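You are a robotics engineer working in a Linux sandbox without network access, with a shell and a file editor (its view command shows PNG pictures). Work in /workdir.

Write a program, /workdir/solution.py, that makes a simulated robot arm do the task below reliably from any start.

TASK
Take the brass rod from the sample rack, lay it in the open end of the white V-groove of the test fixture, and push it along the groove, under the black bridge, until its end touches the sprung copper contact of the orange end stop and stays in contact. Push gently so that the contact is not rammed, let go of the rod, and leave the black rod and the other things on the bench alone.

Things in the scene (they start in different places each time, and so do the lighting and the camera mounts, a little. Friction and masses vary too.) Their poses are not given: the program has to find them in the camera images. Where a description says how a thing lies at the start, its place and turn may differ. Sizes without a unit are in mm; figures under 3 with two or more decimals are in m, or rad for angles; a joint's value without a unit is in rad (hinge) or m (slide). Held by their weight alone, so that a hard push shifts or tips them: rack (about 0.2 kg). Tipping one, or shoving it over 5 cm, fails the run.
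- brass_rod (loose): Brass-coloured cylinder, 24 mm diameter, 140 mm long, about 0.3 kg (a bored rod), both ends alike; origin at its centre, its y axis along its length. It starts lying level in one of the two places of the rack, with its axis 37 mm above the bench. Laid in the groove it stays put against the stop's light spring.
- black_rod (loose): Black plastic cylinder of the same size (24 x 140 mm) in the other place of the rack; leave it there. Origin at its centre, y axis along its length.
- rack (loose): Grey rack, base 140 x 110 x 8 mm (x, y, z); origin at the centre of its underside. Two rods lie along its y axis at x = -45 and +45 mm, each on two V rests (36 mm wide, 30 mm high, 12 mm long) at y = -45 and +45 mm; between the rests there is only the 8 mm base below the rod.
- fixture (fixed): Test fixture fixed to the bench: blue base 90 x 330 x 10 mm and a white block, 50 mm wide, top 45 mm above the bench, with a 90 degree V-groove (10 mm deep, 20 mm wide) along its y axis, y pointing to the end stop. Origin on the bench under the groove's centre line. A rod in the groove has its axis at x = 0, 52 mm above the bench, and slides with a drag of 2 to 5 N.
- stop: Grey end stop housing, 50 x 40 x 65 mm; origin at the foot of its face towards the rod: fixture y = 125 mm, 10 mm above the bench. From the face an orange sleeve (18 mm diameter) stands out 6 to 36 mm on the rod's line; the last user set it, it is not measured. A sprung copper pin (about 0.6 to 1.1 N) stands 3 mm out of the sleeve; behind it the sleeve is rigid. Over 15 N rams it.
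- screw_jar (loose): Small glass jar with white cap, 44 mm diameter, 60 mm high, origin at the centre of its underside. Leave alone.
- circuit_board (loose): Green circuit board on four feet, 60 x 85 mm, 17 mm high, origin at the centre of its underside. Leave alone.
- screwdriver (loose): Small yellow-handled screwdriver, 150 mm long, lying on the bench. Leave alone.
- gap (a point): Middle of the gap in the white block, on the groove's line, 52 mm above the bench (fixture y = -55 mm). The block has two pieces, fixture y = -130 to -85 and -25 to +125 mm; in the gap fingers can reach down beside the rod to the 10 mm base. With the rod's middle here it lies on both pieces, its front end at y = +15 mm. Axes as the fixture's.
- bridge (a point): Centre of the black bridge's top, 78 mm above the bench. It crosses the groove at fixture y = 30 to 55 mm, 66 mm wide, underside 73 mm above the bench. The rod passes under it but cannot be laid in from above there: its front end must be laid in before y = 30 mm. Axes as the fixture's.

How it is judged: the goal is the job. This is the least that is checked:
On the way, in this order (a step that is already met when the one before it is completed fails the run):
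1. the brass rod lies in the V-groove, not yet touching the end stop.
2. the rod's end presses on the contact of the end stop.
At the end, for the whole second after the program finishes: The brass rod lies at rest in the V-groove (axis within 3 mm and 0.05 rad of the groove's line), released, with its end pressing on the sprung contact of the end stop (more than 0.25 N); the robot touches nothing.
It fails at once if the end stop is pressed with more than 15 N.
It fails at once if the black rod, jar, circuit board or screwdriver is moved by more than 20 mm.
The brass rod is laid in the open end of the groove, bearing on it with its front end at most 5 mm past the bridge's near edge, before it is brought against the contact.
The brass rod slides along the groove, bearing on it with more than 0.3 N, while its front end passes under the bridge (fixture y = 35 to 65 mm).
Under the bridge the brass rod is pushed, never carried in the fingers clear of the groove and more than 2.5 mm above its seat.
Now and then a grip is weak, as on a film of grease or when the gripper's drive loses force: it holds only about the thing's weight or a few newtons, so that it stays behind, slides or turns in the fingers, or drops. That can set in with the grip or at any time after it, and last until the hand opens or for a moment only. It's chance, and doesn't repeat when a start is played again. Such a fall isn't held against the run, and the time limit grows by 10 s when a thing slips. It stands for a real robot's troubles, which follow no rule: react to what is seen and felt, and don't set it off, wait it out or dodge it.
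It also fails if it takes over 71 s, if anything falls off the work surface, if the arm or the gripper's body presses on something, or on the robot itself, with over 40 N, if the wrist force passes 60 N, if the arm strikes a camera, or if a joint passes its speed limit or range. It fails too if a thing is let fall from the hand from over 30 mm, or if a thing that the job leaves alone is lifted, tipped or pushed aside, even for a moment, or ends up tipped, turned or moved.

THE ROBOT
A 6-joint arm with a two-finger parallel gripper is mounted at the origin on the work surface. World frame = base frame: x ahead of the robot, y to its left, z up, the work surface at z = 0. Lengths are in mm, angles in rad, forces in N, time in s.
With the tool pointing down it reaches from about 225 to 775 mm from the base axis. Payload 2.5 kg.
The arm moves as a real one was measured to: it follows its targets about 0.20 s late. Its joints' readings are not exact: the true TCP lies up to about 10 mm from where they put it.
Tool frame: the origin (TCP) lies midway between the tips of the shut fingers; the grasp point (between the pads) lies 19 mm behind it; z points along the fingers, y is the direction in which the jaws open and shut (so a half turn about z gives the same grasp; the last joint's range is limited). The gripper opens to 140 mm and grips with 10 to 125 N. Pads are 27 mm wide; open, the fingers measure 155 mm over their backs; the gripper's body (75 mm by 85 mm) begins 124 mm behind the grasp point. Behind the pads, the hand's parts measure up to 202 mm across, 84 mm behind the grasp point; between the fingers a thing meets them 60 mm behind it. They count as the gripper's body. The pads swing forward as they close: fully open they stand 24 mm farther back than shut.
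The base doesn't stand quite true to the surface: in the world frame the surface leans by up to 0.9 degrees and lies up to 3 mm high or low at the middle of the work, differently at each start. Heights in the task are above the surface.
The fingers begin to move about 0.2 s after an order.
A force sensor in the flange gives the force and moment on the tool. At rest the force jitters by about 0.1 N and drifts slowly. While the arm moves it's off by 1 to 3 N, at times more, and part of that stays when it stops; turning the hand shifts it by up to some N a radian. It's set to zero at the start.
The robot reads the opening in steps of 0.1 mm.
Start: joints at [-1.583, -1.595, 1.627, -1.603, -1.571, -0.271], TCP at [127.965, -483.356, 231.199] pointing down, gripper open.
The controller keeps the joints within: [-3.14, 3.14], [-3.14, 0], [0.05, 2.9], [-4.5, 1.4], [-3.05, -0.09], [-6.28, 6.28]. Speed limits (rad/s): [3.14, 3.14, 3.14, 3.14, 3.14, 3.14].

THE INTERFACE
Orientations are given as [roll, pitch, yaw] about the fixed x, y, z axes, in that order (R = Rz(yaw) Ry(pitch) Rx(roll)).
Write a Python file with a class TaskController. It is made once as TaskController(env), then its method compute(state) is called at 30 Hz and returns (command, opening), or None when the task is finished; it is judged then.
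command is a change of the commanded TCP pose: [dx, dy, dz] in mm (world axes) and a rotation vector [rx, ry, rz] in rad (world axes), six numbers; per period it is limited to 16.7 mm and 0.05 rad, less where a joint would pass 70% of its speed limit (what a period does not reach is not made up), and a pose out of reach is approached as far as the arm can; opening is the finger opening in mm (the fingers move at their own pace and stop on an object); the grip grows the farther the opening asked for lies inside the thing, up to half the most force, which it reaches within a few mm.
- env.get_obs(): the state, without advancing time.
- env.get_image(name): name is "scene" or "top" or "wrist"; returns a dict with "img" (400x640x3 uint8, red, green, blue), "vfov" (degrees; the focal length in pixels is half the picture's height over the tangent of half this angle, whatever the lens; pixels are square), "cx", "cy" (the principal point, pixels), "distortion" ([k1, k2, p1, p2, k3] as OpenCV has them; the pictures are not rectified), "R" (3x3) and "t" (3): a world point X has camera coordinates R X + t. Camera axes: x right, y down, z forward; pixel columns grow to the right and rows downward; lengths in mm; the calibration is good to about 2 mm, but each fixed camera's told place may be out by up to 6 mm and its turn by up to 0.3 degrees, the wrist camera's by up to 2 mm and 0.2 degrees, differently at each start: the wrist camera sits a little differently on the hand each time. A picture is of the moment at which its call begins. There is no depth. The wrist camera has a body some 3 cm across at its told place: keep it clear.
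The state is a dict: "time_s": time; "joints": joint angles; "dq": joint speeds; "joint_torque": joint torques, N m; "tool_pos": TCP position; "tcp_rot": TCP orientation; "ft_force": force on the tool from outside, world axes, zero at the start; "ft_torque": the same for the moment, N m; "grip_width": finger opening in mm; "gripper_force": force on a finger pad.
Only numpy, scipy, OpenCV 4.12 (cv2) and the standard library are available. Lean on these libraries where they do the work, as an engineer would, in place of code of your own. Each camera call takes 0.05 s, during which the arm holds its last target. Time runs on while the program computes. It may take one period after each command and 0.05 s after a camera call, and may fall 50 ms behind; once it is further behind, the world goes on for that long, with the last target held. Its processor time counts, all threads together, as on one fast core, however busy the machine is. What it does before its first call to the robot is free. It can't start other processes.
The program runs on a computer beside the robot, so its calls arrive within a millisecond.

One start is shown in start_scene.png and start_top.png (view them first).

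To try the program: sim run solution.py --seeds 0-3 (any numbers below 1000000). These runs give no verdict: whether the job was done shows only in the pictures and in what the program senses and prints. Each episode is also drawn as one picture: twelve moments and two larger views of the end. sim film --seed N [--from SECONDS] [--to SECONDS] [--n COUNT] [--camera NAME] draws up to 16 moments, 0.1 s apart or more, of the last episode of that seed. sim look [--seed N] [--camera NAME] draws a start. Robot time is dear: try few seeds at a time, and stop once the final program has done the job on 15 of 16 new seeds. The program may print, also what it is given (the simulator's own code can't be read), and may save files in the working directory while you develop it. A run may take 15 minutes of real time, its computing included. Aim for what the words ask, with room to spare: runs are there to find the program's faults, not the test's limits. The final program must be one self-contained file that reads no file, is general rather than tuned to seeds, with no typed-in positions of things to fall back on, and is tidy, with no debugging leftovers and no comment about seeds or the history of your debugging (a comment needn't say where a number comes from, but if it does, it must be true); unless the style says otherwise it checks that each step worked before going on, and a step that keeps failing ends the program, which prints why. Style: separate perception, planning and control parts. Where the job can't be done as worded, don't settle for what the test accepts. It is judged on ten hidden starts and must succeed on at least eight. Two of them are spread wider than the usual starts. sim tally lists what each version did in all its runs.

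View /workdir/start_scene.png

View /workdir/start_top.png

```bash
cd /workdir; ls -la; sim --help; sim run --help; sim look --help; sim film --help; nproc; python3 -c "import cv2,scipy;print(cv2.__version__,scipy.__version__)"
```

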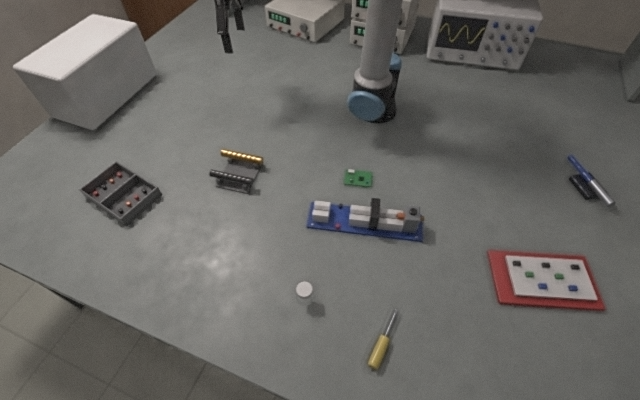

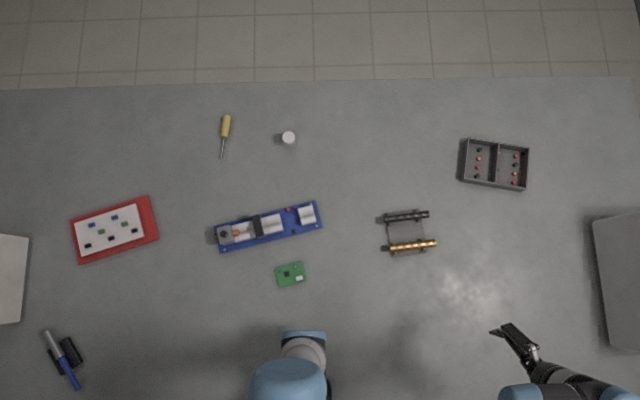

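```text
total 624
drwxr-xr-x  3 agent agent   4096 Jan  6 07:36 .
drwxr-xr-x 23 root  root    4096 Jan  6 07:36 ..
drwxr-xr-x  2 agent agent   4096 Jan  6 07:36 pics
-rw-r--r--  1 agent agent 325028 Jan  1  1970 start_scene.png
-rw-r--r--  1 agent agent 296435 Jan  1  1970 start_top.png
usage: sim [-h] {run,look,film,tally} ...

positional arguments:
  {run,look,film,tally}

options:
  -h, --help            show this help message and exit
usage: sim run [-h] [--seeds SEEDS] [--film] program

positional arguments:
  program

options:
  -h, --help     show this help message and exit
  --seeds SEEDS
  --film
usage: sim look [-h] [--seed SEED] [--camera CAMERA]

options:
  -h, --help       show this help message and exit
  --seed SEED
  --camera CAMERA
usage: sim film [-h] [--seed SEED] [--from START] [--to STOP] [--n N]
                [--camera CAMERA]

options:
  -h, --help       show this help message and exit
  --seed SEED
  --from START
  --to STOP
  --n N
  --camera CAMERA
4
4.12.0 1.16.1
```

```bash
cd /workdir; mkdir -p d; cat > probe.py <<'E'
import numpy as np, cv2, pickle, time
class TaskController:
    def __init__(s, env):
        s.env=env
    def compute(s, st):
        print(st)
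        out={}
        for n in ("scene","top","wrist"):
            im=s.env.get_image(n); out[n]=im
            print(n,{k:v for k,v in im.items() if k!='img'}, -np.array(im['R']).T@np.array(im['t']))
            cv2.imwrite(f'd/p_{n}.png',im['img'][...,::-1])
        pickle.dump((st,out),open('d/p.pkl','wb'))
        return None
E
sim run probe.py --seeds 0; for s in 1 2 3 4 5 6; do sim look --seed $s --camera top; done; ls pics d
```

```text
seed 0: ran (1.45 s)
  peaks (forces smoothed over 0.04 s; joint_speed as a share of its limit): {'wrist_N': 0.02, 'joint_speed': 0.0}
  printed:
    {'time_s': 0.0, 'joints': array([-1.583304, -1.5945  ,  1.6272  , -1.6035  , -1.5708  , -0.271308]), 'dq': array([ 8.30692804e-04, -7.76631393e-04, -2.19896122e-03, -4.04837538e-04,
           -1.63009513e-03,  1.08972279e-05]), 'joint_torque': array([-1.15179638e-01, -2.25545840e+01, -2.36984872e+01, -2.63856379e+00,
            5.77603174e-03,  3.18674602e-03]), 'tool_pos': array([ 127.96323402, -483.35687188,  231.1988611 ]), 'tcp_rot': array([ 3.14158813e+00, -2.55445470e-06, -1.31199600e+00]), 'ft_force': array([0., 0., 0.]), 'ft_torque': array([-6.69246109e-05, -9.41650656e-04,  5.69614275e-04]), 'gripper_force': 0.0, 'grip_width': 140.03000000000003}
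    scene {'vfov': 58.781844541293445, 'cx': 316.8764754227624, 'cy': 201.61025588900978, 'distortion': array([-0.01978363,  0.        ,  0.        ,  0.        ,  0.        ]), 'R': array([[-0.4424076 ,  0.89669146,  0.01483018],
           [ 0.74303903,  0.37575816, -0.55380394],
           [-0.50216383, -0.23398767, -0.83251502]]), 't': array([ 271.62889869, -351.656751  , 1335.91169483])} [1052.31191144  201.15743773  913.38935388]
    top {'vfov': 55.387016780283076, 'cx': 314.18383122513796, 'cy': 205.00725271627138, 'distortion': array([-0.02536837,  0.        ,  0.        ,  0.        ,  0.        ]), 'R': array([[-0.00729288, -0.99995166, -0.00659486],
           [-0.98216703,  0.00840189, -0.18782263],
           [ 0.18786896,  0.00510748, -0.98218082]]), 't': array([ -47.31105407,  563.40201146, 1113.27032899])} [ 343.86090934  -57.72841974 1198.94040401]
    wrist {'vfov': 60.72622395410609, 'cx': 321.17202225404736, 'cy': 194.82799252680329, 'distortion': array([-0.07256982,  0.        ,  0.        ,  0.        ,  0.        ]), 'R': array([[-9.66921767e-01, -2.55072018e-01,  7.50083039e-04],
           [-2.47004744e-01,  9.37066184e-01,  2.46770386e-01],
           [-6.36470976e-02,  2.38422383e-01, -9.69073689e-01]]), 't': array([ 16.43935429, 452.36631254, 584.2302541 ])} [ 164.81675491 -558.99752458  454.51922699]
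1 run
picture: /workdir/pics/look_1.png
picture: /workdir/pics/look_2.png
picture: /workdir/pics/look_3.png
picture: /workdir/pics/look_4.png
picture: /workdir/pics/look_5.png
picture: /workdir/pics/look_6.png
d:
p.pkl
p_scene.png
p_top.png
p_wrist.png

pics:
look_1.png
look_2.png
look_3.png
look_4.png
look_5.png
look_6.png
```

```bash
cd /workdir; python3 -c "
import cv2,numpy as np
a=[cv2.imread(f'pics/look_{i}.png') for i in range(1,7)];print(a[0].shape)
cv2.imwrite('d/m.png',np.vstack([np.hstack(a[i:i+2]) for i in (0,2,4)]))"; sim tally
```

View /workdir/d/m.png

View /workdir/d/p_wrist.png

```text
(400, 640, 3)
version 1, probe.py: 1 runs, on seeds 0; peak wrist force 0 N, highest fall 0 mm, largest shift of a thing to be left alone 0 mm
The program as it stands hasn't run.
```

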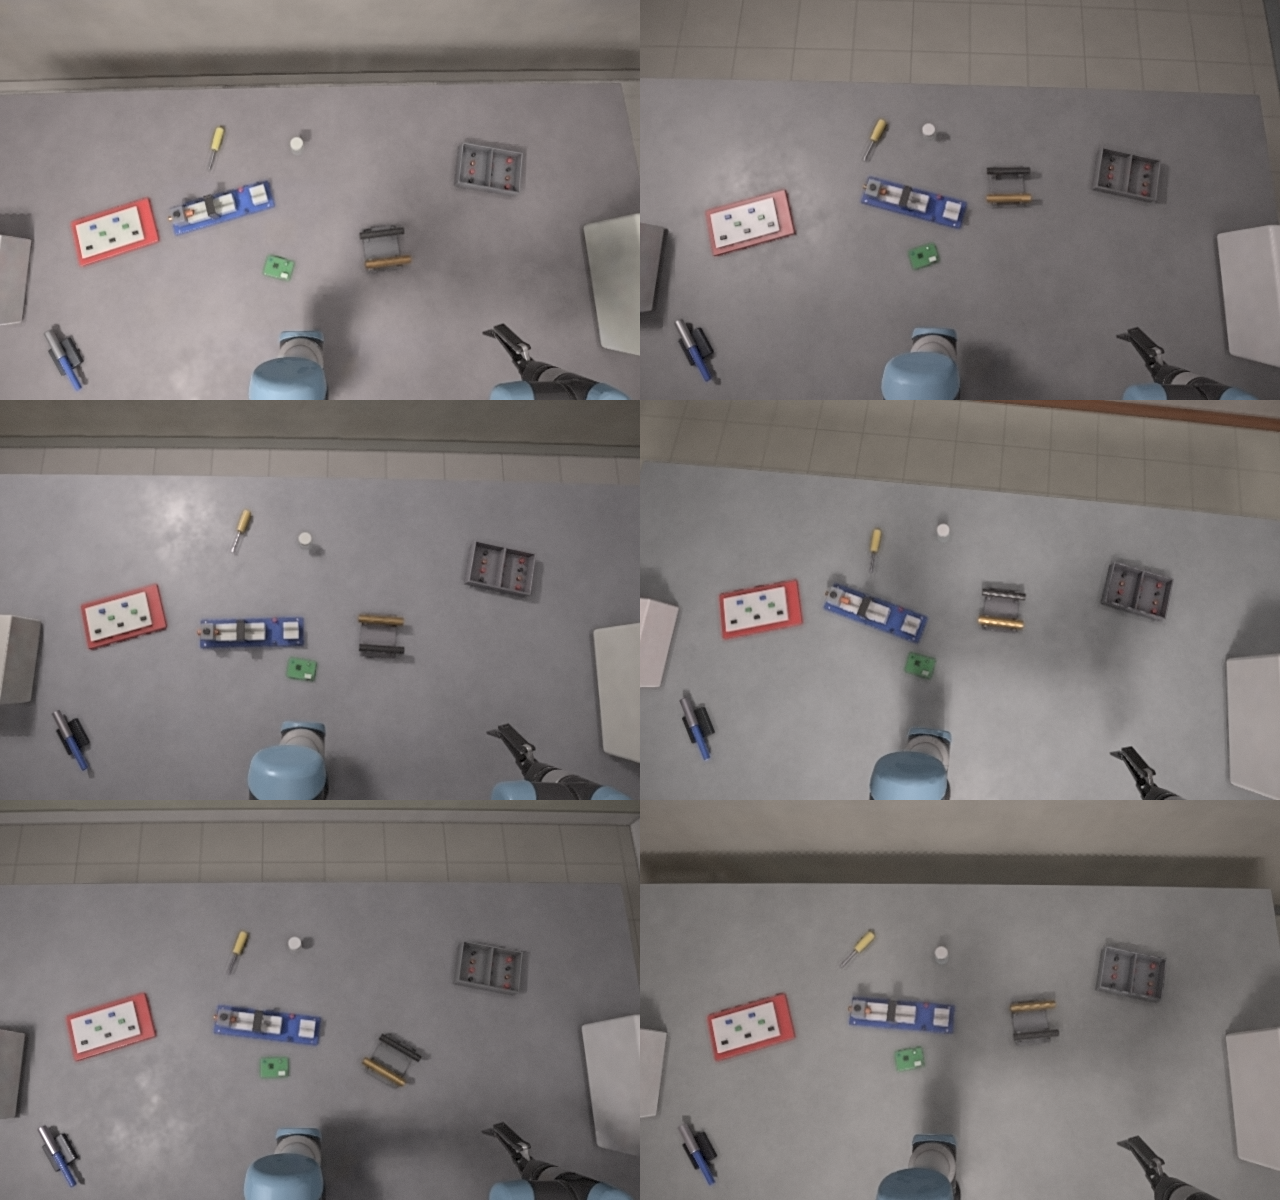

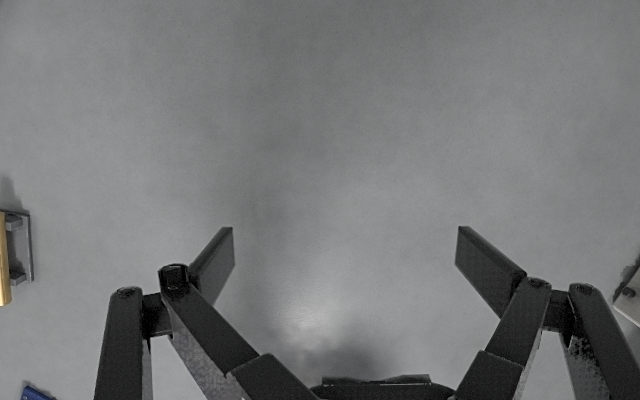

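```bash
cd /workdir; for s in 7 8 9 10 11 12 13 14 15 16; do sim look --seed $s --camera top >/dev/null; done; python3 -c "
import cv2,numpy as np
a=[cv2.resize(cv2.imread(f'pics/look_{i}.png')[100:310,150:470],None,fx=1.5,fy=1.5,interpolation=cv2.INTER_CUBIC) for i in range(1,17)]
cv2.imwrite('d/m.png',np.vstack([np.hstack(a[i:i+4]) for i in (0,4,8,12)]))"; sim tally
```

View /workdir/d/m.png

```text
version 1, probe.py: 1 runs, on seeds 0; peak wrist force 0 N, highest fall 0 mm, largest shift of a thing to be left alone 0 mm
The program as it stands hasn't run.
```

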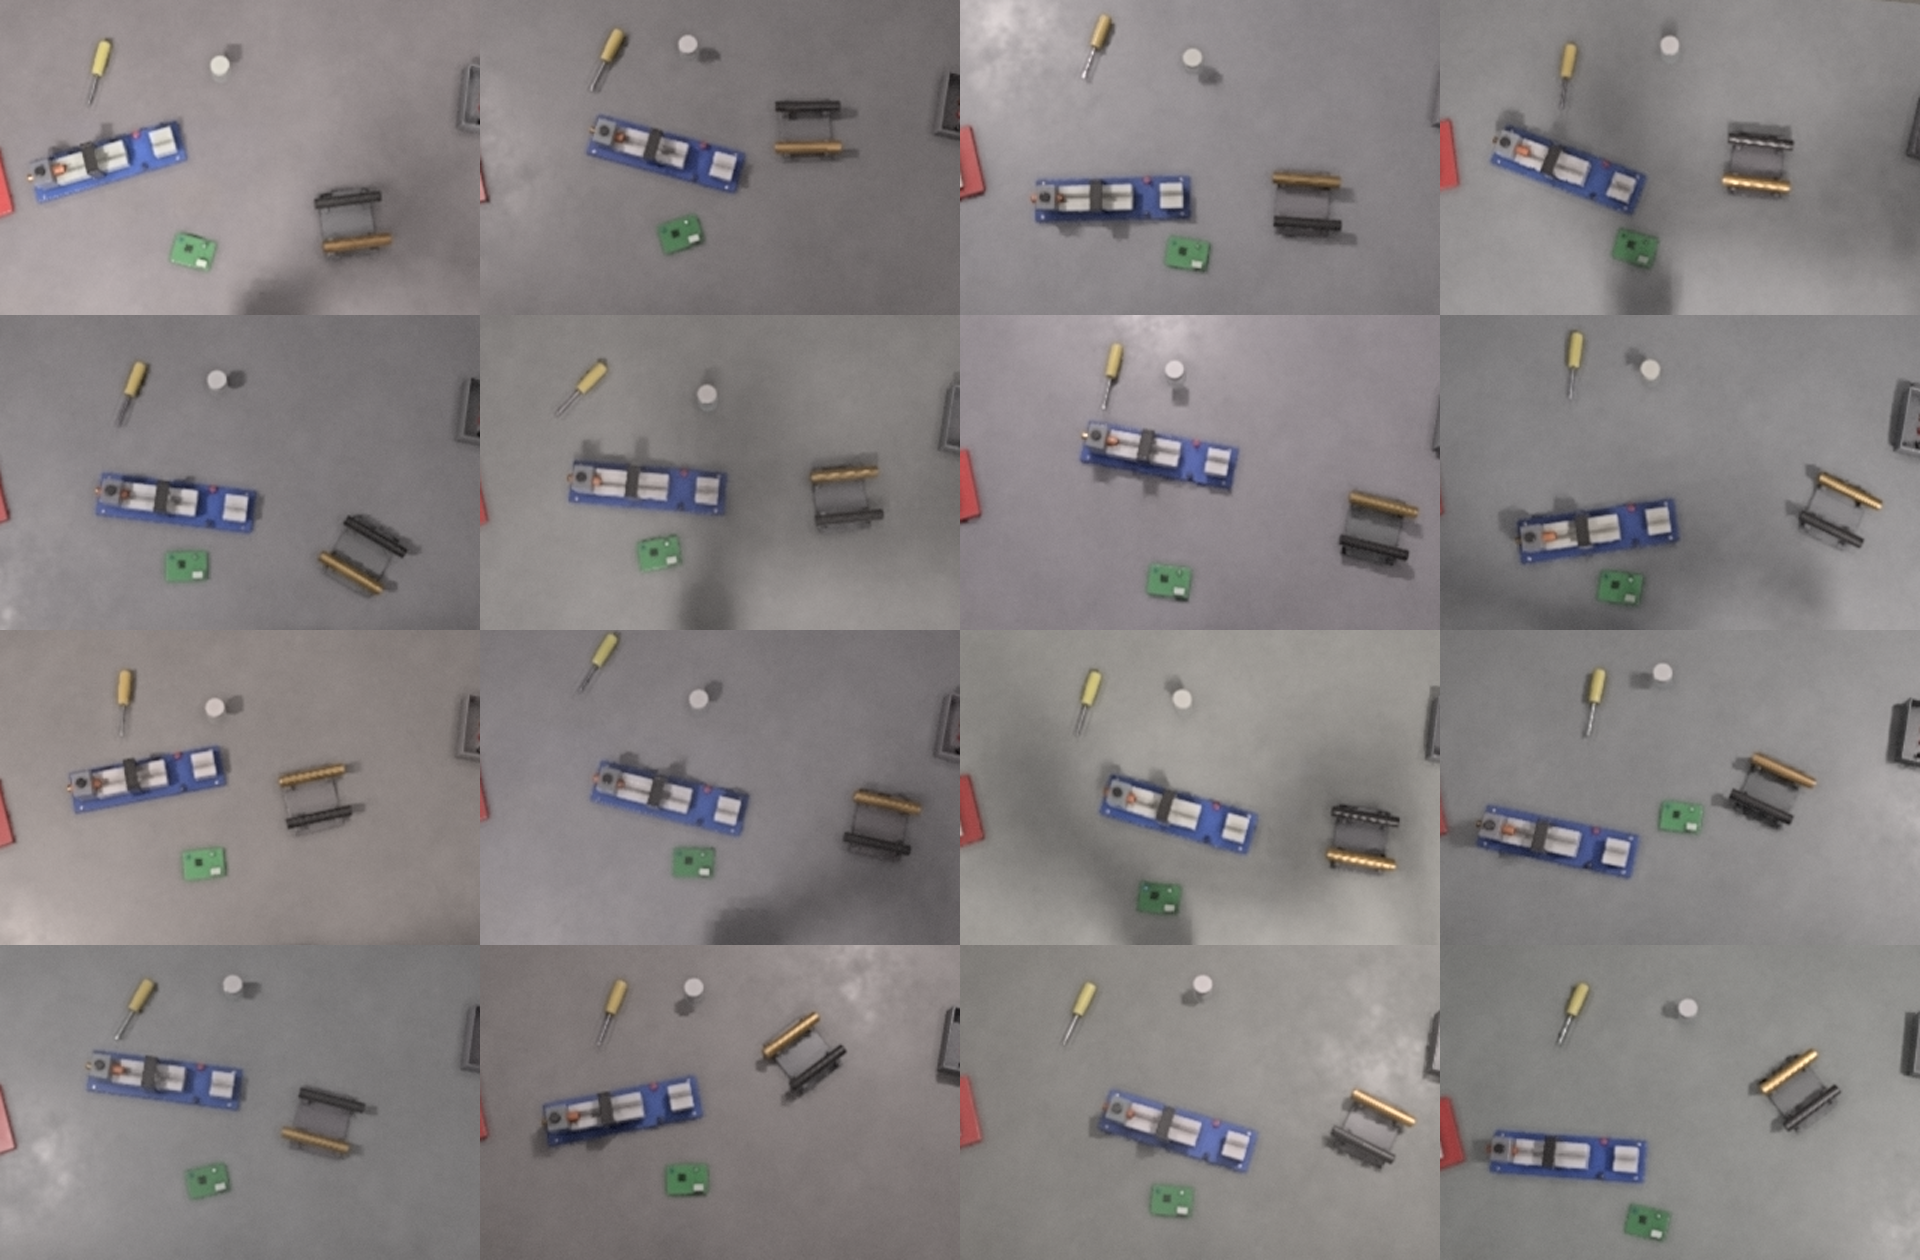

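```bash
cd /workdir; cat > probe.py <<'E'
import numpy as np, cv2, pickle, time, os
from scipy.spatial.transform import Rotation as Rot
class View:
    def __init__(s, shot):
        s.img=shot['img']; s.R=np.array(shot['R']); s.t=np.array(shot['t'])
        s.f=s.img.shape[0]/2/np.tan(np.radians(shot['vfov'])/2)
        s.K=np.array([[s.f,0,shot['cx']],[0,s.f,shot['cy']],[0,0,1]]); s.dist=np.array(shot['distortion'],float)
        s.eye=-s.R.T@s.t
    def project(s,X):
        return cv2.projectPoints(np.asarray(X,float).reshape(-1,3),cv2.Rodrigues(s.R)[0],s.t,s.K,s.dist)[0].reshape(-1,2)
    def rays(s,px):
        n=cv2.undistortPoints(np.asarray(px,float).reshape(-1,1,2),s.K,s.dist).reshape(-1,2)
        d=np.c_[n,np.ones(len(n))]@s.R
        return d/np.linalg.norm(d,axis=1,keepdims=True)
    def plane(s,px,z):
        d=s.rays(px); return s.eye+d*((z-s.eye[2])/d[:,2:])
def blobs(v,mask,z):
    n,l,st,_=cv2.connectedComponentsWithStats(mask.astype(np.uint8))
    for i in range(1,n):
        if st[i,4]<40: continue
        px=np.argwhere(l==i)[:,::-1]; P=v.plane(px,z)[:,:2]
        c,(a,b),ang=cv2.minAreaRect(P.astype(np.float32)); ang=np.radians(ang)
        if a<b: a,b,ang=b,a,ang+np.pi/2
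        yield np.array(c),a,b,ang
def down(yaw): return Rot.from_euler('xyz',[np.pi,0,yaw])
class TaskController:
    def __init__(s, env):
        s.env=env; s.g=s.run(); s.open=140; s.shots=[]; s.log=[]
    def compute(s, st):
        s.st=st; s.log.append((st,getattr(s,'p',None)))
        return next(s.g,None)
    def move(s,p,R,v=350,settle=0.5):
        p0,R0=s.p.copy(),s.R; rv=(R*R0.inv()).as_rotvec(); p=np.array(p,float)
        T=max(1.9*np.linalg.norm(p-p0)/v,1.9*np.linalg.norm(rv)/1.3,0.4); n=int(T*30)+1
        for i in range(1,n+1):
            u=i/n; u=u**3*(10-15*u+6*u*u)
            q=p0+(p-p0)*u; Q=Rot.from_rotvec(rv*u)*R0
            c=np.r_[q-s.p,(Q*s.R.inv()).as_rotvec()]; s.p,s.R=q,Q
            yield c,s.open
        for i in range(int(settle*30)): yield np.zeros(6),s.open
        print(round(s.st['time_s'],2),'err',(s.st['tool_pos']-s.p).round(2),s.st['ft_force'].round(2),s.st['joints'].round(2))
    def shot(s,n,tag):
        im=s.env.get_image(n); s.shots.append((tag,im,s.st)); return View(im)
    def run(s):
        s.p=np.array(s.st['tool_pos']); s.R=Rot.from_euler('xyz',s.st['tcp_rot'])
        s.shot('scene','scene'); s.shot('wrist','w0')
        v=s.shot('top','top'); im=cv2.GaussianBlur(v.img.astype(np.float32),(0,0),0.7); im*=np.median(im)/np.median(im,axis=(0,1))
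        r,g,b=im.transpose(2,0,1)
        fx=min(blobs(v,cv2.morphologyEx(((b-r>0.2*(b+r))&(b>1.2*g)).astype(np.uint8),cv2.MORPH_CLOSE,np.ones((5,5))),10),key=lambda q:abs(q[1]-330)+abs(q[2]-90))
        rd=min(blobs(v,(r-b>0.17*(r+b))&(g-b>0.3*(r-b)),37),key=lambda q:abs(q[1]-140)+abs(q[2]-24))
        print(fx,rd)
        fy=fx[3]%np.pi; ry=rd[3]%np.pi
        ex=lambda y:np.array([np.cos(y),np.sin(y)])
        s.open=70
        yield from s.move([*rd[0],200],down(0.3),settle=0)
        yield from s.move([*(rd[0]-20*ex(ry)),150],down(ry)); s.shot('wrist','r1')
        yield from s.move([*(rd[0]),80],down(ry)); s.shot('wrist','r2')
        yield from s.move([*(rd[0]),150],down(ry),settle=0)
        yield from s.move([*(fx[0]-40*ex(fy)),170],down(fy)); s.shot('wrist','f1')
        yield from s.move([*(fx[0]+40*ex(fy)),130],down(fy)); s.shot('wrist','f2')
        s.open=0
        yield from s.move([*(fx[0]-65*ex(fy)),100],down(fy),settle=1); s.shot('wrist','f3')
        k=len([f for f in os.listdir('d') if f.startswith('s_')])
        pickle.dump((s.shots,s.log),open(f'd/s_{int(fx[0][0])}_{int(fx[0][1])}.pkl','wb'))
E
sim run probe.py --seeds 0,15 || sim run probe.py --seeds 0-1; ls d
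```

```text
seed 0: ran (13.57 s)
  peaks (forces smoothed over 0.04 s; joint_speed as a share of its limit): {'wrist_N': 1.68, 'joint_speed': 0.4}
  printed:
    (array([566.7713623 , 195.21524048]), 328.8013610839844, 89.04132843017578, np.float64(1.2781456825057786)) (array([ 568.77648926, -245.4188385 ]), 129.37205505371094, 23.715803146362305, np.float64(1.6404198340319749))
    2.88 err [-2.8  -1.53  0.17] [-10.82  -8.11  -0.13] [-0.63 -1.3   1.38 -1.64 -1.57 -0.92]
    5.35 err [0. 0. 0.] [ -5.25 -17.     0.49] [-0.65 -1.26  1.45 -1.76 -1.57 -2.29]
    6.33 err [ 0.   -0.06  0.2 ] [ -4.96 -17.53  -0.12] [-0.63 -1.24  1.6  -1.94 -1.57 -2.27]
    6.82 err [  0.5   -0.36 -26.79] [ -4.64 -18.11  -0.21] [-0.63 -1.27  1.53 -1.83 -1.57 -2.27]
    9.52 err [ 0.   -0.03 -0.01] [ -7.93 -16.23  -0.2 ] [ 0.04 -1.39  1.57 -1.74 -1.57 -1.24]
    10.57 err [-0.07 -0.2   0.08] [ -8.28 -16.    -0.04] [ 0.17 -1.26  1.51 -1.81 -1.57 -1.11]
    12.22 err [0. 0. 0.] [ -7.76 -14.9   -0.18] [-0.   -1.38  1.74 -1.93 -1.57 -1.28]
seed 15: ran (12.0 s)
  peaks (forces smoothed over 0.04 s; joint_speed as a share of its limit): {'wrist_N': 1.69, 'joint_speed': 0.38}
  printed:
    (array([472.47317505, -39.6999054 ]), 161.4586944580078, 85.49696350097656, np.float64(1.3034803339557026)) (array([ 539.2265625 , -392.66809082]), 129.72373962402344, 13.121867179870605, np.float64(1.1030684737585608))
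    2.52 err [-3.86 -0.87  0.26] [-4.44 -1.6   0.5 ] [-0.84 -1.19  1.22 -1.6  -1.57 -1.12]
    4.22 err [0.01 0.01 0.02] [-4.28 -3.54  0.56] [-0.86 -1.16  1.31 -1.72 -1.57 -1.96]
    5.2 err [-0.03 -0.05  0.21] [-3.62 -4.02  1.11] [-0.83 -1.13  1.45 -1.89 -1.57 -1.93]
    5.68 err [  0.4   -0.44 -26.77] [-4.75 -4.88  0.55] [-0.83 -1.16  1.37 -1.79 -1.57 -1.93]
    7.95 err [ 0.01 -0.05 -0.  ] [-3.81 -4.77  0.5 ] [-0.46 -1.66  1.84 -1.76 -1.57 -1.76]
    9.0 err [-0.05 -0.18  0.1 ] [-3.64 -4.56  0.88] [-0.28 -1.6   1.89 -1.87 -1.57 -1.59]
    10.65 err [ 0.01 -0.    0.01] [-3.82 -3.28  0.96] [-0.51 -1.61  1.99 -1.95 -1.57 -1.82]
seed 0 drawn, picture: /workdir/pics/film_3_0.png
seed 15 drawn, picture: /workdir/pics/film_3_15.png
2 run
m.png
p.pkl
p_scene.png
p_top.png
p_wrist.png
s_472_-39.pkl
s_566_195.pkl
```

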